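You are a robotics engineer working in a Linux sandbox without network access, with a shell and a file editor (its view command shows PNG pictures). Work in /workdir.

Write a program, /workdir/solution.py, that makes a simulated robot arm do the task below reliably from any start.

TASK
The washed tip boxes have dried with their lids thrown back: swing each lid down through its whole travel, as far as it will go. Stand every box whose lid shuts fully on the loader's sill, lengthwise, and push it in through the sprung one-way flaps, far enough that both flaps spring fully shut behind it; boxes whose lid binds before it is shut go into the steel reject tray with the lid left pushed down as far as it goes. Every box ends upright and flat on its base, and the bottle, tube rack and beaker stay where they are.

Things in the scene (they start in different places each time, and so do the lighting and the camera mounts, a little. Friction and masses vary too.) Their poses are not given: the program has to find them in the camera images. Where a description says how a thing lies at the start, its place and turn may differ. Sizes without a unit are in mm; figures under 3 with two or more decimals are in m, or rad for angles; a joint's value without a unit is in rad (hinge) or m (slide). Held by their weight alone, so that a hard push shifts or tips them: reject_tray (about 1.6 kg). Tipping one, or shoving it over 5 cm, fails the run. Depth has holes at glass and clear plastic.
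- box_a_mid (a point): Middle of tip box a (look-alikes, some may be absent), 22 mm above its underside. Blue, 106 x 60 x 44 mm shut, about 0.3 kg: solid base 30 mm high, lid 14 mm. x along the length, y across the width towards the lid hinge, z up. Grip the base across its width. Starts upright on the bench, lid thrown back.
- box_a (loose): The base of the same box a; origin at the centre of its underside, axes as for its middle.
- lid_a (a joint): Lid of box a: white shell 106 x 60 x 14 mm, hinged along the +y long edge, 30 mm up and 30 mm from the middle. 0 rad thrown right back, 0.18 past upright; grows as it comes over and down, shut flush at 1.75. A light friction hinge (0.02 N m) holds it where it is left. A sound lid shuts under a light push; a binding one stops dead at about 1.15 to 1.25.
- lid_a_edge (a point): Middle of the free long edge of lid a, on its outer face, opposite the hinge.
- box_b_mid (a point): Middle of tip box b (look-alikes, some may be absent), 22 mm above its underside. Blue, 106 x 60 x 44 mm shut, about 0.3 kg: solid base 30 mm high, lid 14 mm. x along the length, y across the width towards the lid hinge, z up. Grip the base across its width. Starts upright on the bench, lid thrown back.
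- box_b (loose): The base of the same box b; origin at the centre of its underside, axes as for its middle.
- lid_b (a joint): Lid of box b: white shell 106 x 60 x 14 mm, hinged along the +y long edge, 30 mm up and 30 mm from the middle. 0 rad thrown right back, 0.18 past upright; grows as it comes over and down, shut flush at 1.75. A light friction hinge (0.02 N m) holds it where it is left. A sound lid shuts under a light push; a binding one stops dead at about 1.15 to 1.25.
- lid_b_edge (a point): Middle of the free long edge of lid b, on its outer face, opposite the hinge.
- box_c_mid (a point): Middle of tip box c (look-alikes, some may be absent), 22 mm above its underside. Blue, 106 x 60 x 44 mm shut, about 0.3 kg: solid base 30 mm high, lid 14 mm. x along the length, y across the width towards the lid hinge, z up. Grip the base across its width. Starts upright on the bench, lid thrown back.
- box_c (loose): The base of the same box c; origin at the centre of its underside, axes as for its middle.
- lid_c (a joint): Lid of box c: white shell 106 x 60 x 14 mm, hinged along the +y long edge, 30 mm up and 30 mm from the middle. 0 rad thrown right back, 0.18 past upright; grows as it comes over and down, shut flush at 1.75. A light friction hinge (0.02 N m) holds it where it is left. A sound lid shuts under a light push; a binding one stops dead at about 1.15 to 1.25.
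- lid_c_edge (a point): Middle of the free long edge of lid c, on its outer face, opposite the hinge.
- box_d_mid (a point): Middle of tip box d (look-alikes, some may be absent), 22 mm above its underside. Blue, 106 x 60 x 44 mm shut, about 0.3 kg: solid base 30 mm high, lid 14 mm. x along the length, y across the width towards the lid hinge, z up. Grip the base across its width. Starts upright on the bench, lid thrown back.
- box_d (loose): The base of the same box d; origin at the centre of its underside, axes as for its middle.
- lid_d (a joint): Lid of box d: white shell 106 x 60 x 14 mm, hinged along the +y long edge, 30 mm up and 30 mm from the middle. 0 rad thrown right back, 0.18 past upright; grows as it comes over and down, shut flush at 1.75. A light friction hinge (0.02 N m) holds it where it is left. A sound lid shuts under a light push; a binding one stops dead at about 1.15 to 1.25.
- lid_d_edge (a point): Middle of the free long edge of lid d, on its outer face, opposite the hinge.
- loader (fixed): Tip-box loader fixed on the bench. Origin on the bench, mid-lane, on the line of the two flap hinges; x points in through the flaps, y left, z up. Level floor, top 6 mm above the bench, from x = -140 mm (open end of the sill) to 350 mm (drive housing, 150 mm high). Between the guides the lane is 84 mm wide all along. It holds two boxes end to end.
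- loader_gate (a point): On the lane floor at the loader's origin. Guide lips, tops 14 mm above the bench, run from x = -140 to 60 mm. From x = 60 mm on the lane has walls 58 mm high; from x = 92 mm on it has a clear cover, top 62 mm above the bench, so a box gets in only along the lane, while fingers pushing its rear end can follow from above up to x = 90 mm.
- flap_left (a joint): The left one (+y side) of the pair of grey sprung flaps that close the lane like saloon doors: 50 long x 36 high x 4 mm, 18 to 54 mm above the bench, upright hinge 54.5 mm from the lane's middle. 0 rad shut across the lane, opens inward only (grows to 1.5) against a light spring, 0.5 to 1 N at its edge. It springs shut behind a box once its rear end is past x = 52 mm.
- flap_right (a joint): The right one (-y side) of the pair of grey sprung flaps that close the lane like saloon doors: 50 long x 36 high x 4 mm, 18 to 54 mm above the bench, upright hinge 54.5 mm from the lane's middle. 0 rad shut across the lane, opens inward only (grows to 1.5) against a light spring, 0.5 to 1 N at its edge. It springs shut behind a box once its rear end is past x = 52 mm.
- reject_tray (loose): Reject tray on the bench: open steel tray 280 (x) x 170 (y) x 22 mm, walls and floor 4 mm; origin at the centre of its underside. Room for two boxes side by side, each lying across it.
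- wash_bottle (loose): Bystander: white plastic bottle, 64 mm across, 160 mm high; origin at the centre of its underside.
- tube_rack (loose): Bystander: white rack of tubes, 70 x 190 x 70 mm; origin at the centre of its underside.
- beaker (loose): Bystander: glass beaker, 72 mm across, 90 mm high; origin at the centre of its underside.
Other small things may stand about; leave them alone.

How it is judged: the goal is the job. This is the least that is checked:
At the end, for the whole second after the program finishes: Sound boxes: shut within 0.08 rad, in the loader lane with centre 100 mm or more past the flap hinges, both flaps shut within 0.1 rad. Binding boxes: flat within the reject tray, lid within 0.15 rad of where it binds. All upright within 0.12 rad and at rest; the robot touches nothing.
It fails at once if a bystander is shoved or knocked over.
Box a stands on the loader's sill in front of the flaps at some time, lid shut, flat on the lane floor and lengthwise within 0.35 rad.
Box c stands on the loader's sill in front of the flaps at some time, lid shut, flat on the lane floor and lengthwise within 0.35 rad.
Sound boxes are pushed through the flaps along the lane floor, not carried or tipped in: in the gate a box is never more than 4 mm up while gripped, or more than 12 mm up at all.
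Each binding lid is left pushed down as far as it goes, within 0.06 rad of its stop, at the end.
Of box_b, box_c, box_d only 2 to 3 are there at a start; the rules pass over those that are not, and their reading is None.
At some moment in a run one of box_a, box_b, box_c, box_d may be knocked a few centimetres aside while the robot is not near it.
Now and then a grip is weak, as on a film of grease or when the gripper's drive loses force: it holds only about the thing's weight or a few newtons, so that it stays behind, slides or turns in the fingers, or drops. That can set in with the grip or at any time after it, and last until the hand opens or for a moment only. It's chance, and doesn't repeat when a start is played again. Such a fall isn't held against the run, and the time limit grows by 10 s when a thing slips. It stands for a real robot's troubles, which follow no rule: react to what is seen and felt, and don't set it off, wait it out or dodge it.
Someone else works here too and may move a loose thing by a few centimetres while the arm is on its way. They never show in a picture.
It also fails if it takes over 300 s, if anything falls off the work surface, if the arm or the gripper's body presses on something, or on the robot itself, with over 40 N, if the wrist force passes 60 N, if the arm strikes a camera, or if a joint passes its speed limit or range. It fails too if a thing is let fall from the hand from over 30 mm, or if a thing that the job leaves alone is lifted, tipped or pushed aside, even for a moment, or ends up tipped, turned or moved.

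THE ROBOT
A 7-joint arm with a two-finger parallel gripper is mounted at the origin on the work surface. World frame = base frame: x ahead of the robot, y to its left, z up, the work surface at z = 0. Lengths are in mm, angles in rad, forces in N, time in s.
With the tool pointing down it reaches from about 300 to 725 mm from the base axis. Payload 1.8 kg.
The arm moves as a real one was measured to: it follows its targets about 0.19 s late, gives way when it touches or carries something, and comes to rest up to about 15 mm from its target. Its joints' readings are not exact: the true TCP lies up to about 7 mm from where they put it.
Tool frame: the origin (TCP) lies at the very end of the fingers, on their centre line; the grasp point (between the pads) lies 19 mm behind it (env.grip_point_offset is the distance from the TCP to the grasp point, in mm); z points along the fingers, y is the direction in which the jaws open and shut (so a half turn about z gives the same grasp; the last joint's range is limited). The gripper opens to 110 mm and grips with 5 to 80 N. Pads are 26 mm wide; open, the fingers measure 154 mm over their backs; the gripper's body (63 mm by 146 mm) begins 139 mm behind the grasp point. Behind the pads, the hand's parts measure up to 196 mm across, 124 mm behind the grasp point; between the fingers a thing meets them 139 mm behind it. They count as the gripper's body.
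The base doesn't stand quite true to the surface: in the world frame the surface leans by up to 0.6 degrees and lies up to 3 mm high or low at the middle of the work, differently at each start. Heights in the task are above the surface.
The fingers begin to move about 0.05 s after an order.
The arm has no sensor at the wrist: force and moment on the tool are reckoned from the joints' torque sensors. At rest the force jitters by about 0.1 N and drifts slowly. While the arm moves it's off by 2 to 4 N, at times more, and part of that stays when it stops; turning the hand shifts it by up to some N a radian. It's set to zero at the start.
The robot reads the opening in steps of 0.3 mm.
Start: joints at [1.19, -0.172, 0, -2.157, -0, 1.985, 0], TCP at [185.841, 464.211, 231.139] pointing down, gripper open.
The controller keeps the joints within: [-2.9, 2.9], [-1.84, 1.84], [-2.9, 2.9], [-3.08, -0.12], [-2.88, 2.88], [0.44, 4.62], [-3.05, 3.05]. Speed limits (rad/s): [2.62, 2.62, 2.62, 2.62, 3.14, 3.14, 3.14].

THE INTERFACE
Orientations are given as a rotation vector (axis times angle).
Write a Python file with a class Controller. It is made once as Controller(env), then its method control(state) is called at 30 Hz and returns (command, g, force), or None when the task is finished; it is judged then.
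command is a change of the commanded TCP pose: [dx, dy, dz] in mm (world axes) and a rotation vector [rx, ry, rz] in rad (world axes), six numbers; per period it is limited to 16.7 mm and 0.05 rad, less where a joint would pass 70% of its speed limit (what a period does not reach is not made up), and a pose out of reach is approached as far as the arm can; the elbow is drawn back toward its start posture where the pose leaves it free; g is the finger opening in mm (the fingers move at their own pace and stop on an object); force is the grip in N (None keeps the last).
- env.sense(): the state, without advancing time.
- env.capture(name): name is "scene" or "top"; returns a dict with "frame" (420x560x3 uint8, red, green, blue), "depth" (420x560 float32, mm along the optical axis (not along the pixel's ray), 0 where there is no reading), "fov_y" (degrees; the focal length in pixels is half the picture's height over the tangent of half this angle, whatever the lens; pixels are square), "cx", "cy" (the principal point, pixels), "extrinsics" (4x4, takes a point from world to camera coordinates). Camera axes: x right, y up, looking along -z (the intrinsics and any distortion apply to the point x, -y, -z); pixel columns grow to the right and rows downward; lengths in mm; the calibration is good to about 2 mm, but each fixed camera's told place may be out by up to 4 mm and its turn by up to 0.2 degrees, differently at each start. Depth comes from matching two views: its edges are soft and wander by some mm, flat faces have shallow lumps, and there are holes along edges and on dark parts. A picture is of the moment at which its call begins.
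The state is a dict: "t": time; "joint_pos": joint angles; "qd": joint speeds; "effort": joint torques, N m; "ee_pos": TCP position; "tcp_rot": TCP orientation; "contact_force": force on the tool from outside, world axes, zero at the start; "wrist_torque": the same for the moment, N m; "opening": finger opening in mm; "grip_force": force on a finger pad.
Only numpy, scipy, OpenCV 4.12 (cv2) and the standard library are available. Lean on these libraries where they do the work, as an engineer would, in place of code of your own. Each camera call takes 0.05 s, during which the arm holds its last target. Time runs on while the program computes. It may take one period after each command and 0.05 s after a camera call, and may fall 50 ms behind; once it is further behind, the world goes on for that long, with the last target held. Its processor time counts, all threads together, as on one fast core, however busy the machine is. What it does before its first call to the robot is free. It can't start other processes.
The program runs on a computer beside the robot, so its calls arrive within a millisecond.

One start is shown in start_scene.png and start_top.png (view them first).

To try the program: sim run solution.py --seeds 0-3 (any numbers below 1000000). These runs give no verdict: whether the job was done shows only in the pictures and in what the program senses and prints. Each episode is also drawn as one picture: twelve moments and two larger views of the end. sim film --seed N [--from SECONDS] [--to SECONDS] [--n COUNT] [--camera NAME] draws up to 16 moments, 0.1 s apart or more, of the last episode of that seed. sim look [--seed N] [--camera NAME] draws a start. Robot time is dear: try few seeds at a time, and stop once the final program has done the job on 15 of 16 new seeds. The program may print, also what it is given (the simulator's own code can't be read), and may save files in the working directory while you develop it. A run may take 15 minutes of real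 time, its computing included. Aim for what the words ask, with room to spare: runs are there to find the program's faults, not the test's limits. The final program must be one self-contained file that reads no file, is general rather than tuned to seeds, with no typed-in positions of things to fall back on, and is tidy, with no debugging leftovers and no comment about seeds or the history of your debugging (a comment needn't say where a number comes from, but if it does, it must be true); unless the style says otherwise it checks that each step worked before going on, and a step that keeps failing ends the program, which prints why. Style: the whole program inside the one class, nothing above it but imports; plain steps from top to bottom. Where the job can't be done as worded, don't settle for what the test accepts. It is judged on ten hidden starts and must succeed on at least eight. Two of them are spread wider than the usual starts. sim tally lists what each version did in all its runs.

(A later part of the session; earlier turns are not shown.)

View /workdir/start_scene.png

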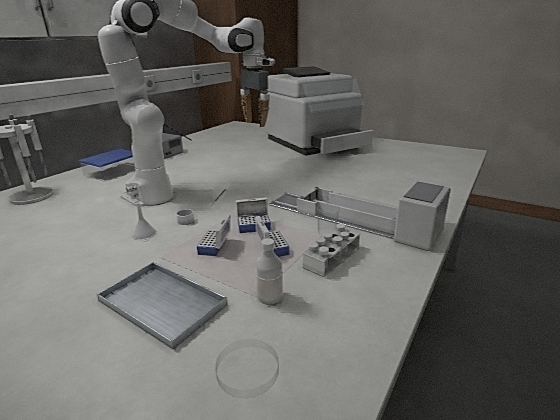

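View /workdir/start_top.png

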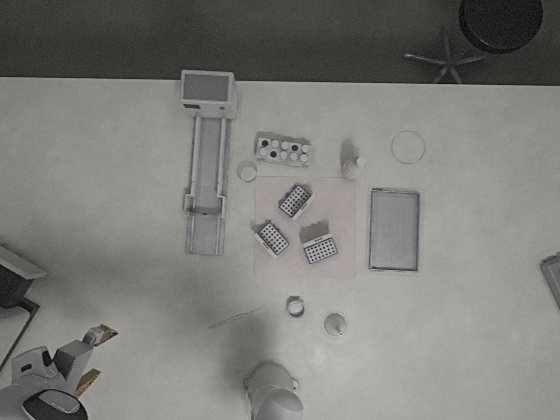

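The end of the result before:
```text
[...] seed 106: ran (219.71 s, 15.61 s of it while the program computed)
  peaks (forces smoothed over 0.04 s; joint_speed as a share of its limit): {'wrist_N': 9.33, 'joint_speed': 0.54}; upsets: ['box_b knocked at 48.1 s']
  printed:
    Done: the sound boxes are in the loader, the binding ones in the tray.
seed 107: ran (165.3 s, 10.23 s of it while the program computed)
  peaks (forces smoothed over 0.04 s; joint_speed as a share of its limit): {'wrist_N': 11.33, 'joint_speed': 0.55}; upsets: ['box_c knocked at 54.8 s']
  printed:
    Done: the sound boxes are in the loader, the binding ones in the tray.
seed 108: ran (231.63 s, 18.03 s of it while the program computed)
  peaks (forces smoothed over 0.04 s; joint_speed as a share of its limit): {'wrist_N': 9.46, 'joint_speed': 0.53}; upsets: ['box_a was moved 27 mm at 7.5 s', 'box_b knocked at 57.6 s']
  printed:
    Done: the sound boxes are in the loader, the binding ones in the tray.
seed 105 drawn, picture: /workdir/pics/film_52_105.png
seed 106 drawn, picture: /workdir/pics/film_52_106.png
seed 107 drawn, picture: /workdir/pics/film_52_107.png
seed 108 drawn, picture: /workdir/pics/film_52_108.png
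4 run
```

```bash
cd /workdir; sim run solution.py --seeds 109-112 | tee f3.txt; sim run solution.py --seeds 113-116 | tee f4.txt; python3 - <<'E'
import cv2,numpy as np,glob
im={s:cv2.imread(glob.glob('pics/film_*_%d.png'%s)[0])[675:] for s in range(101,117)}
cv2.imwrite('m.png',np.vstack([np.hstack([cv2.resize(im[s][50:350,110:510],None,fx=1.2,fy=1.2) for s in range(r,r+4)]) for r in(101,105,109,113)]))
E
```

View /workdir/m.png

```text
seed 109: ran (228.2 s, 17.67 s of it while the program computed)
  peaks (forces smoothed over 0.04 s; joint_speed as a share of its limit): {'wrist_N': 11.5, 'joint_speed': 0.52}
  printed:
    Done: the sound boxes are in the loader, the binding ones in the tray.
seed 110: ran (214.47 s, 13.97 s of it while the program computed)
  peaks (forces smoothed over 0.04 s; joint_speed as a share of its limit): {'wrist_N': 9.31, 'joint_speed': 0.51}; upsets: ['box_c knocked at 52.1 s']
  printed:
    Done: the sound boxes are in the loader, the binding ones in the tray.
seed 111: ran (175.1 s, 11.48 s of it while the program computed)
  peaks (forces smoothed over 0.04 s; joint_speed as a share of its limit): {'wrist_N': 9.78, 'joint_speed': 0.51}; upsets: ['box_a knocked at 13.7 s']
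  printed:
    Done: the sound boxes are in the loader, the binding ones in the tray.
seed 112: ran (173.41 s, 11.68 s of it while the program computed)
  peaks (forces smoothed over 0.04 s; joint_speed as a share of its limit): {'wrist_N': 9.38, 'joint_speed': 0.53}; upsets: ['box_a knocked at 57.4 s']
  printed:
    Done: the sound boxes are in the loader, the binding ones in the tray.
seed 109 drawn, picture: /workdir/pics/film_56_109.png
seed 110 drawn, picture: /workdir/pics/film_56_110.png
seed 111 drawn, picture: /workdir/pics/film_56_111.png
seed 112 drawn, picture: /workdir/pics/film_56_112.png
4 run
seed 113: ran (161.32 s, 9.28 s of it while the program computed)
  peaks (forces smoothed over 0.04 s; joint_speed as a share of its limit): {'wrist_N': 9.31, 'joint_speed': 0.55}
  printed:
    Done: the sound boxes are in the loader, the binding ones in the tray.
seed 114: ran (216.87 s, 14.74 s of it while the program computed)
  peaks (forces smoothed over 0.04 s; joint_speed as a share of its limit): {'wrist_N': 9.39, 'joint_speed': 0.54}; upsets: ['box_a knocked at 9.5 s']
  printed:
    Done: the sound boxes are in the loader, the binding ones in the tray.
seed 115: ran (116.15 s, 8.82 s of it while the program computed)
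  peaks (forces smoothed over 0.04 s; joint_speed as a share of its limit): {'wrist_N': 10.15, 'joint_speed': 0.53}; upsets: ['box_a knocked at 36.5 s']
  printed:
    Stopped: press_lid keeps failing on the box at [ 555. -154.]
seed 116: ran (162.74 s, 8.74 s of it while the program computed)
  peaks (forces smoothed over 0.04 s; joint_speed as a share of its limit): {'wrist_N': 11.26, 'joint_speed': 0.51}; upsets: ['box_b knocked at 50.4 s']
  printed:
    Done: the sound boxes are in the loader, the binding ones in the tray.
seed 113 drawn, picture: /workdir/pics/film_60_113.png
seed 114 drawn, picture: /workdir/pics/film_60_114.png
seed 115 drawn, picture: /workdir/pics/film_60_115.png
seed 116 drawn, picture: /workdir/pics/film_60_116.png
4 run
```

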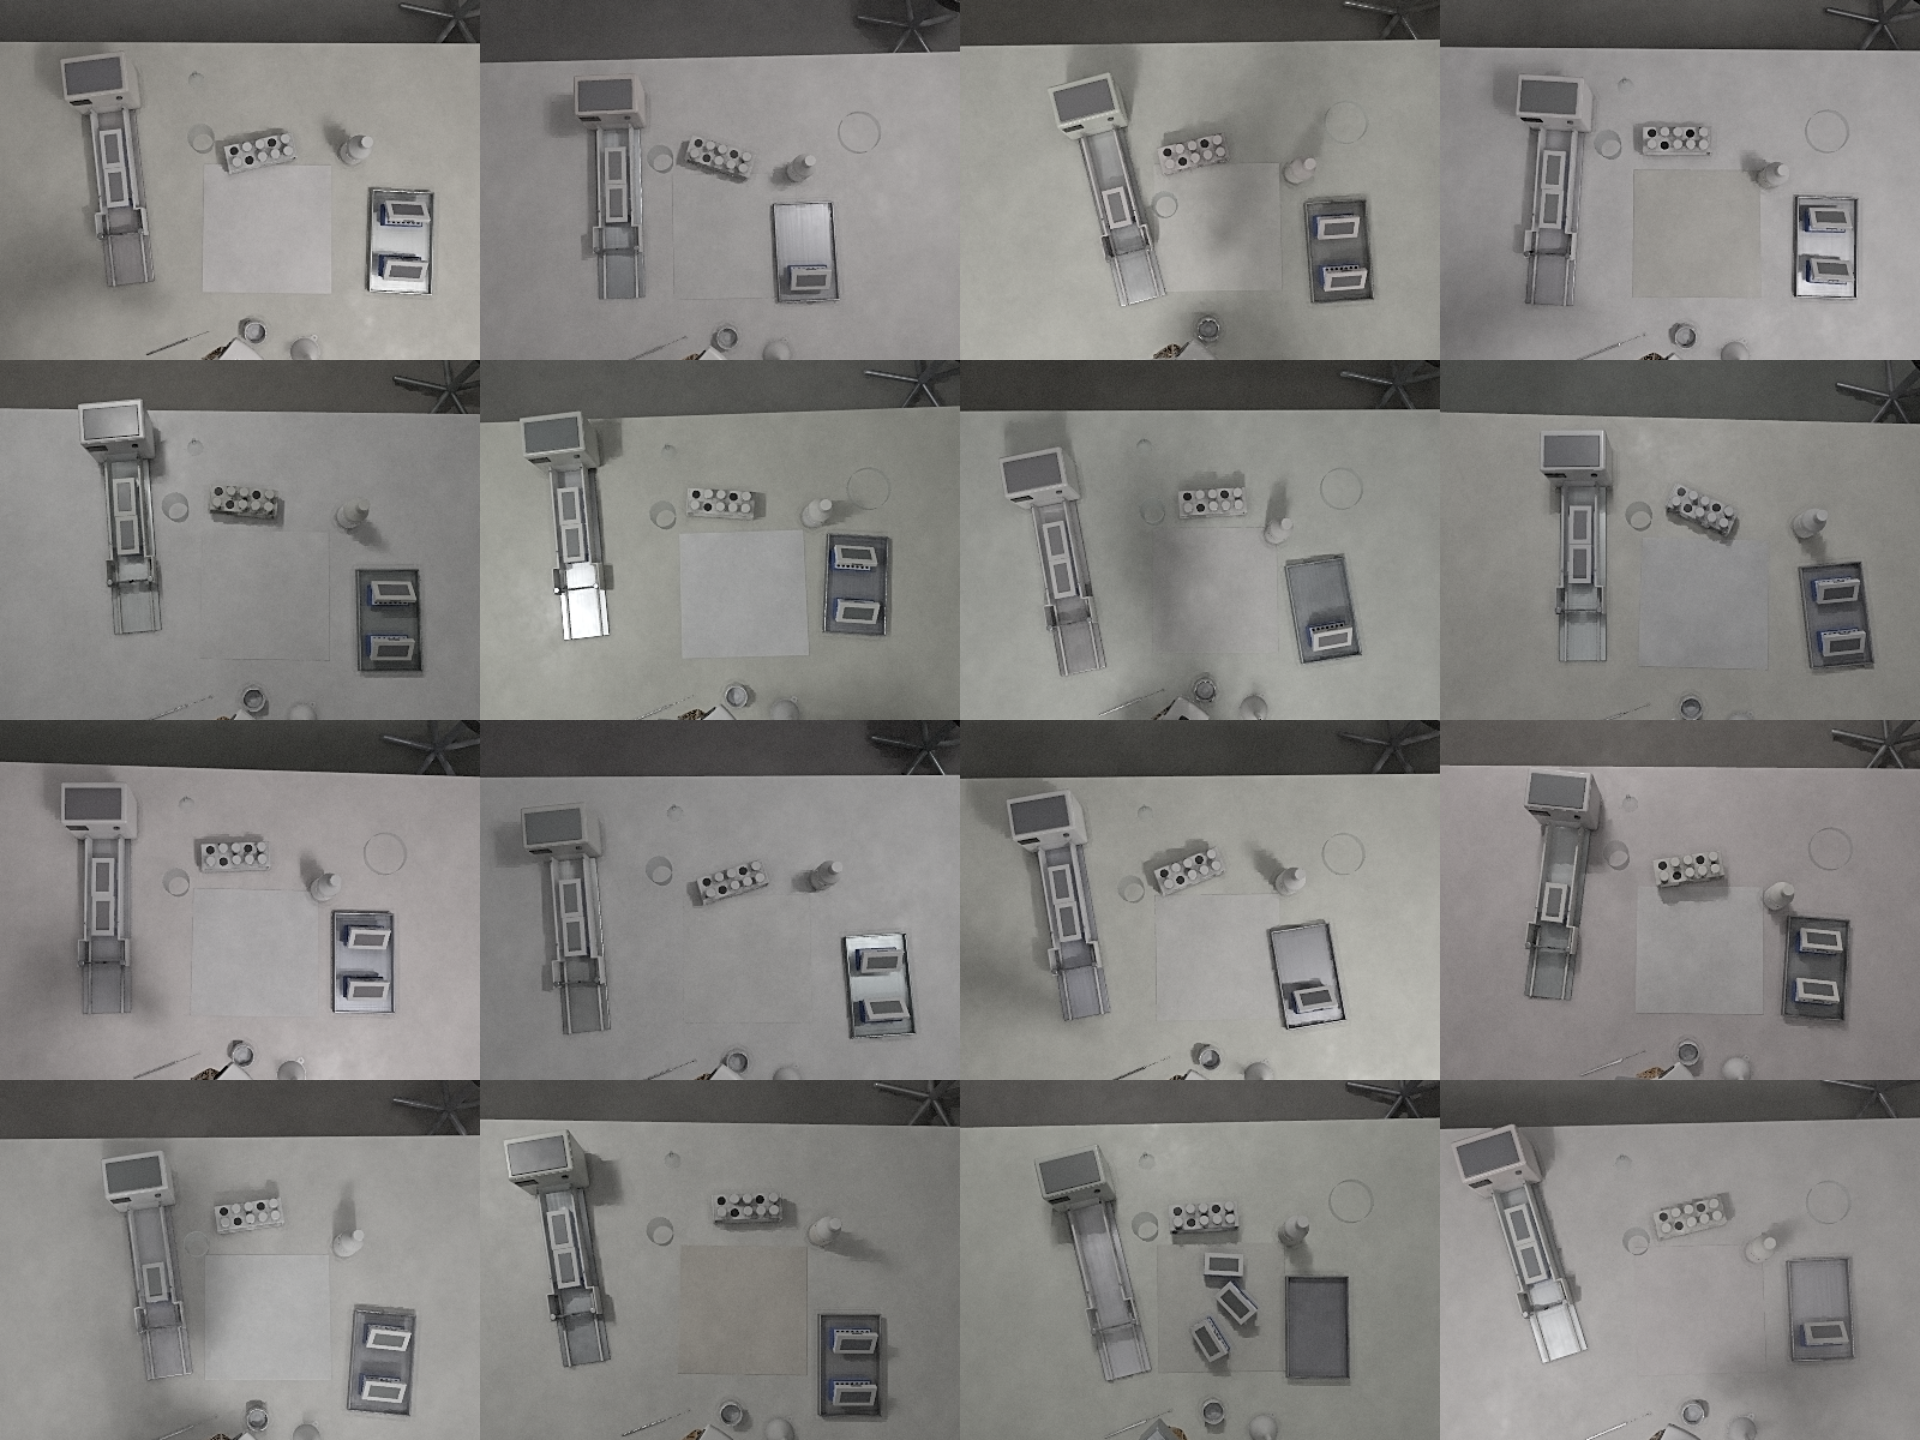

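```bash
cd /workdir; sim film --seed 115 --from 17 --to 22 --n 12 --camera scene; sim film --seed 115 --from 95 --to 112 --n 16 --camera scene; sim tally solution.py; ls -t pics | head -3
```

View /workdir/pics/film_60_115.png

```text
picture: /workdir/pics/part_2_115.png
picture: /workdir/pics/part_3_115.png
versions 1-3: 18 runs
version 4, exp2.py: 5 runs, on seeds 0-4; peak wrist force 13 N, highest fall 0 mm, largest shift of a thing to be left alone 0 mm
version 5, dbg.py: 2 runs, on seeds 0-1; peak wrist force 11 N, highest fall 0 mm, largest shift of a thing to be left alone 0 mm
version 6, dbg.py: 4 runs, on seeds 1-4; peak wrist force 10 N, highest fall 0 mm, largest shift of a thing to be left alone 0 mm
version 7, dbg.py: 8 runs, on seeds 5-12; peak wrist force 12 N, highest fall 0 mm, largest shift of a thing to be left alone 0 mm
version 8, inj3.py: 1 runs, on seeds 3; peak wrist force 8 N, highest fall 0 mm, largest shift of a thing to be left alone 0 mm
version 9, inj4.py: 1 runs, on seeds 4; peak wrist force 10 N, highest fall 0 mm, largest shift of a thing to be left alone 0 mm
version 10, inj4.py: 1 runs, on seeds 4; peak wrist force 9 N, highest fall 44 mm, largest shift of a thing to be left alone 0 mm
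version 11, inj3.py: 1 runs, on seeds 3; peak wrist force 14 N, highest fall 25 mm, largest shift of a thing to be left alone 0 mm
version 12, inj3.py: 1 runs, on seeds 3; peak wrist force 10 N, highest fall 30 mm, largest shift of a thing to be left alone 0 mm
version 13, inj4.py: 1 runs, on seeds 4; peak wrist force 10 N, highest fall 23 mm, largest shift of a thing to be left alone 0 mm
version 14, inj7.py: 1 runs, on seeds 7; peak wrist force 15 N, highest fall 11 mm, largest shift of a thing to be left alone 0 mm
version 15, solution.py as it stands: 16 runs, on seeds 101-116; peak wrist force 14 N, highest fall 0 mm, largest shift of a thing to be left alone 0 mm
part_3_115.png
part_2_115.png
film_60_116.png
```

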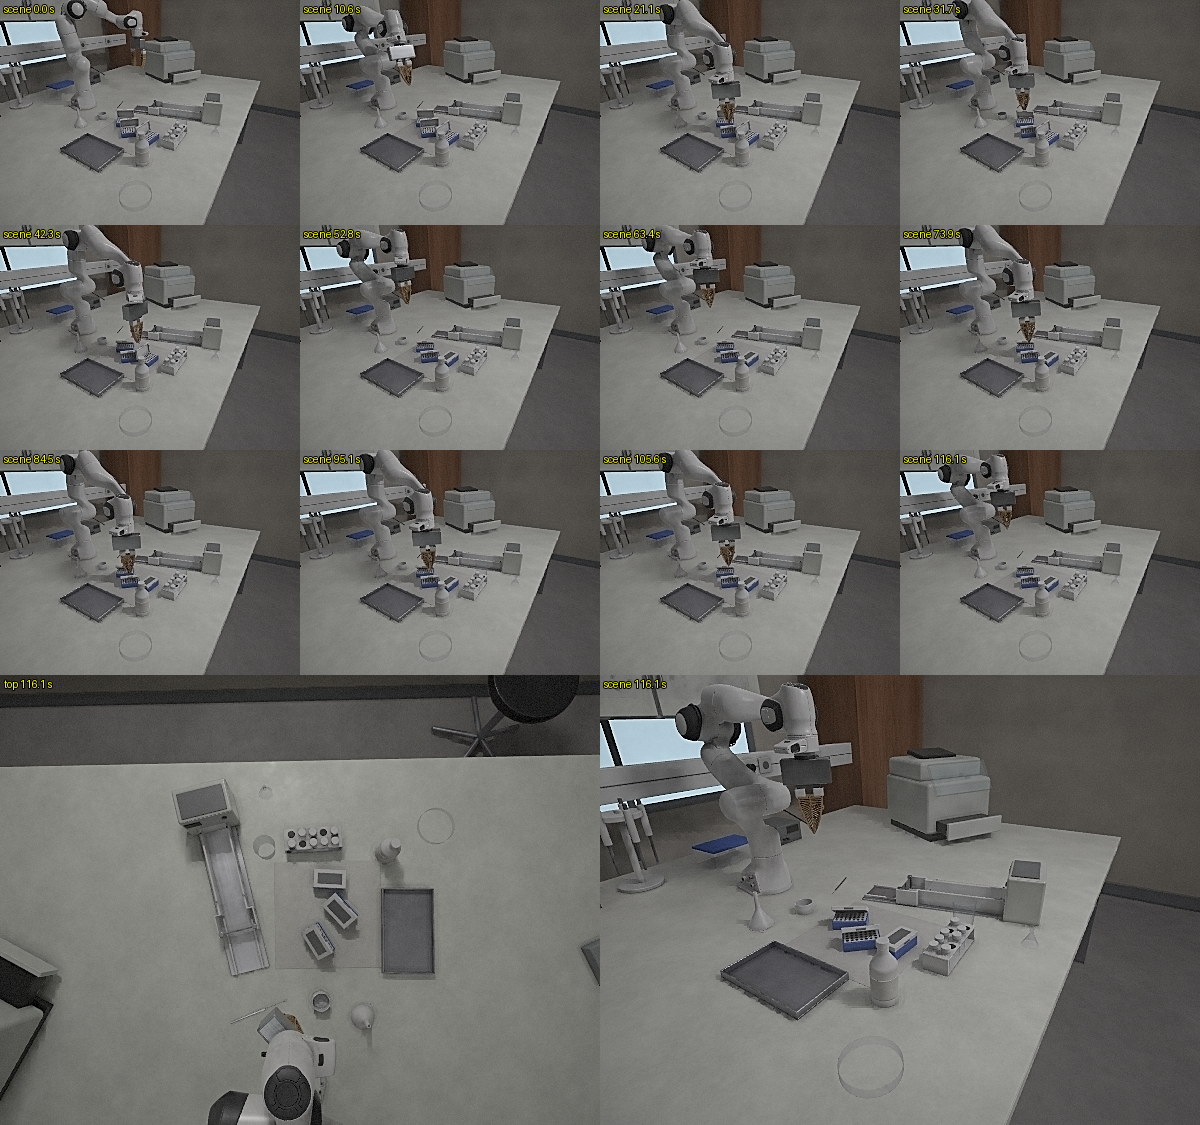

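View /workdir/pics/part_3_115.png

```bash
cd /workdir; sim film --seed 115 --from 107 --to 110.3 --n 12 --camera scene;  sim film --seed 115 --from 18.6 --to 22 --n 4 --camera scene; python3 -c "
import cv2
for f in ('part_4_115','part_5_115'): print(cv2.imread('pics/%s.png'%f).shape)"
```

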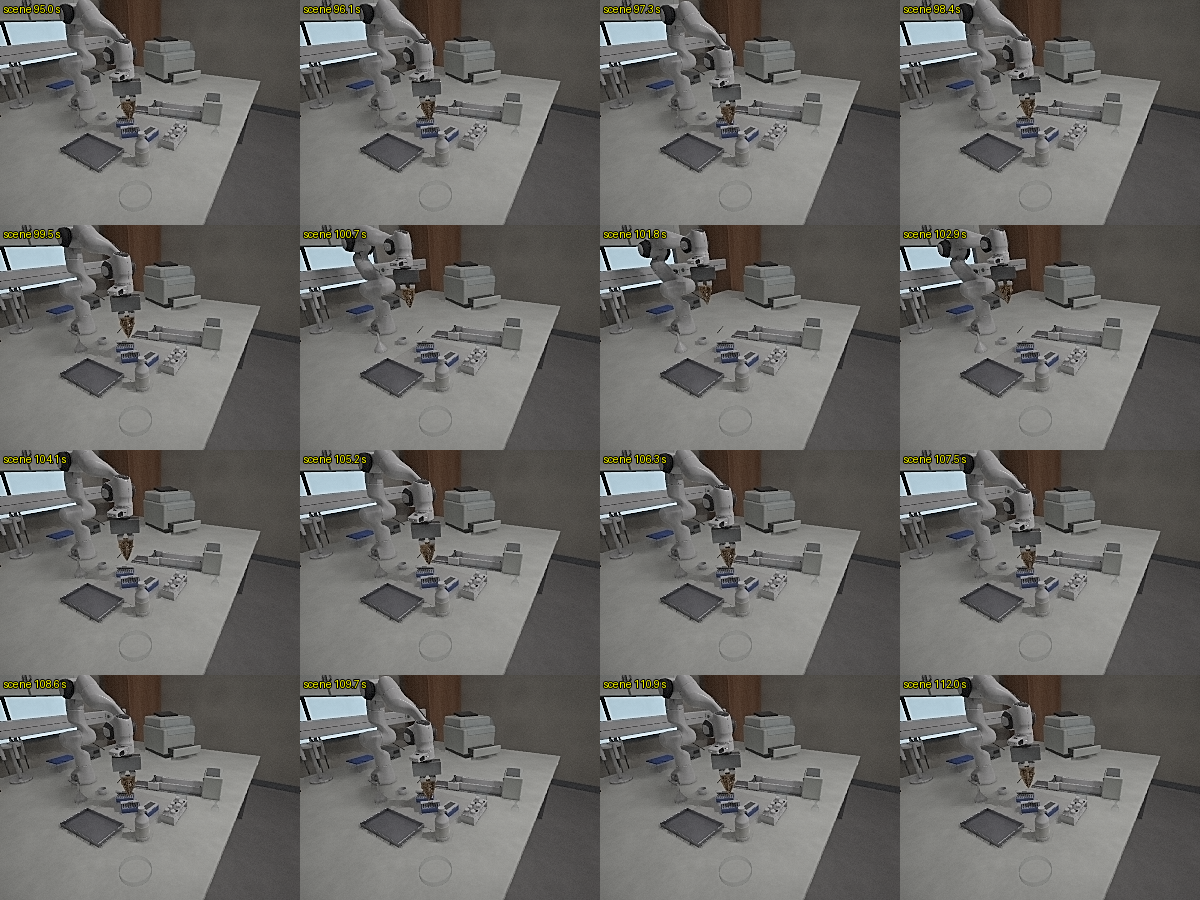

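```text
picture: /workdir/pics/part_4_115.png
picture: /workdir/pics/part_5_115.png
(675, 1200, 3)
(900, 1200, 3)
```

```bash
cd /workdir; for t in "12 25" "52 64.5" "76.5 89" "102 115"; do set -- $t; sim film --seed 115 --from $1 --to $2 --n 2 --camera top; done; python3 - <<'E'
import cv2,numpy as np
o=[]
for k in (6,7,8,9):
    a=cv2.imread('pics/part_%d_115.png'%k);print(a.shape)
    o+=[a[180:310,280+x:400+x] for x in(0,600)]
a=cv2.imread('pics/part_4_115.png');b=[a[225*(i//4)+95:225*(i//4)+150,300*(i%4)+105:300*(i%4)+165] for i in range(4,12)]
f=lambda L:np.vstack([np.hstack([cv2.resize(x,(440,440),interpolation=cv2.INTER_CUBIC) for x in L[i:i+4]]) for i in(0,4)])
cv2.imwrite('m.png',np.vstack([f(o),f(b)]))
E
```

View /workdir/m.png

```text
picture: /workdir/pics/part_6_115.png
picture: /workdir/pics/part_7_115.png
picture: /workdir/pics/part_8_115.png
picture: /workdir/pics/part_9_115.png
(450, 1200, 3)
(450, 1200, 3)
(450, 1200, 3)
(450, 1200, 3)
```

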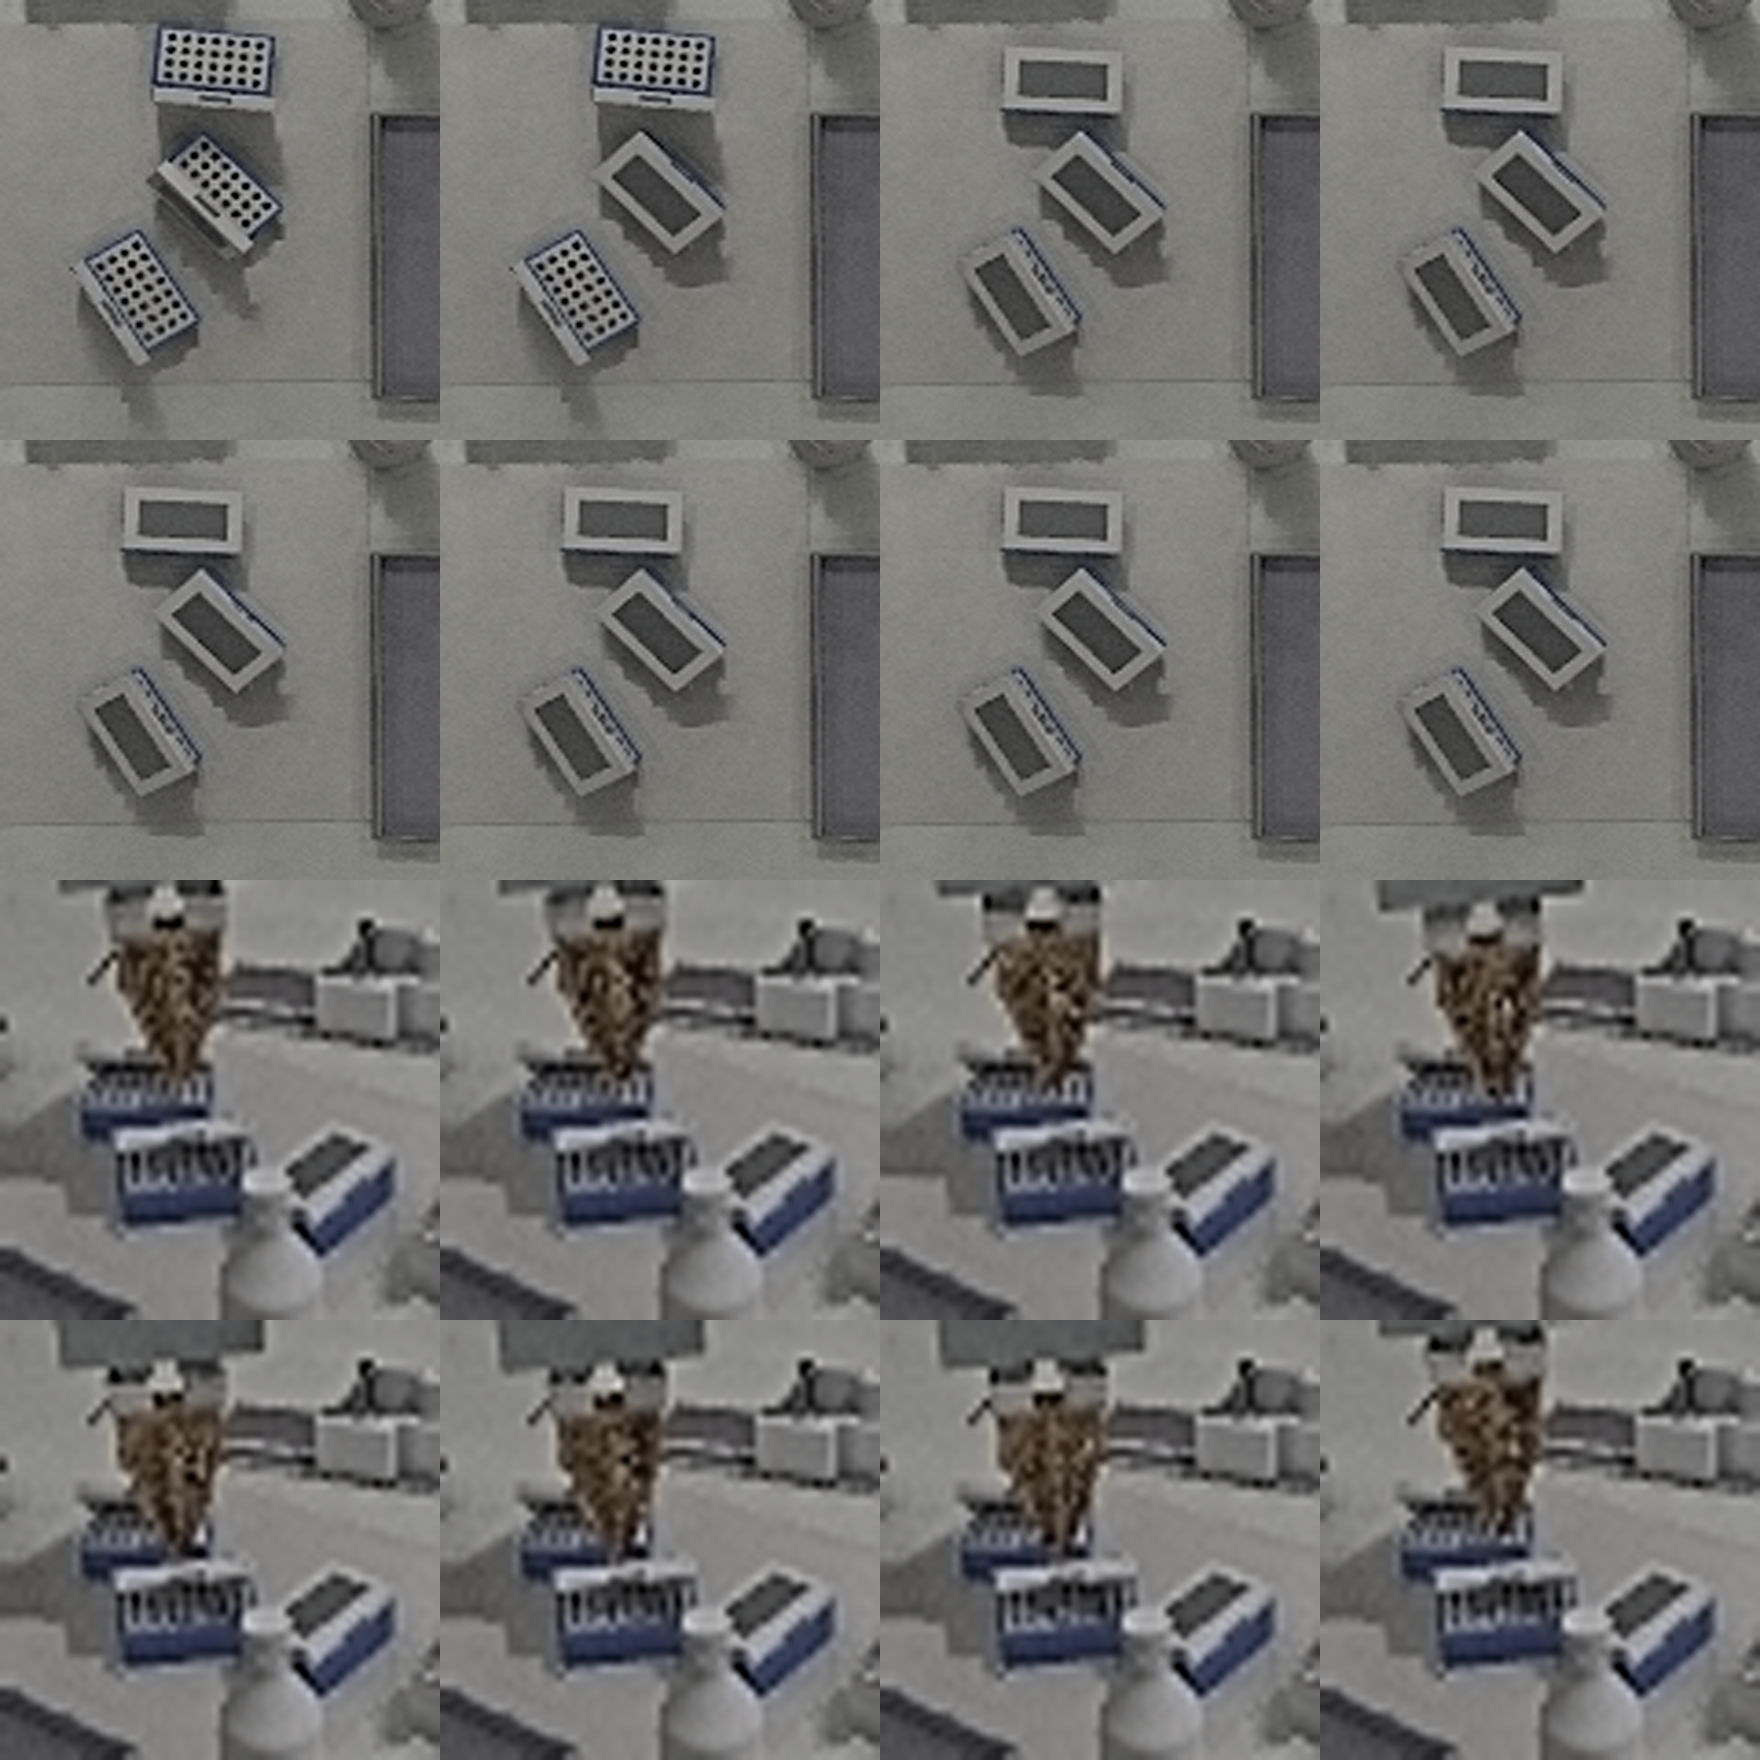

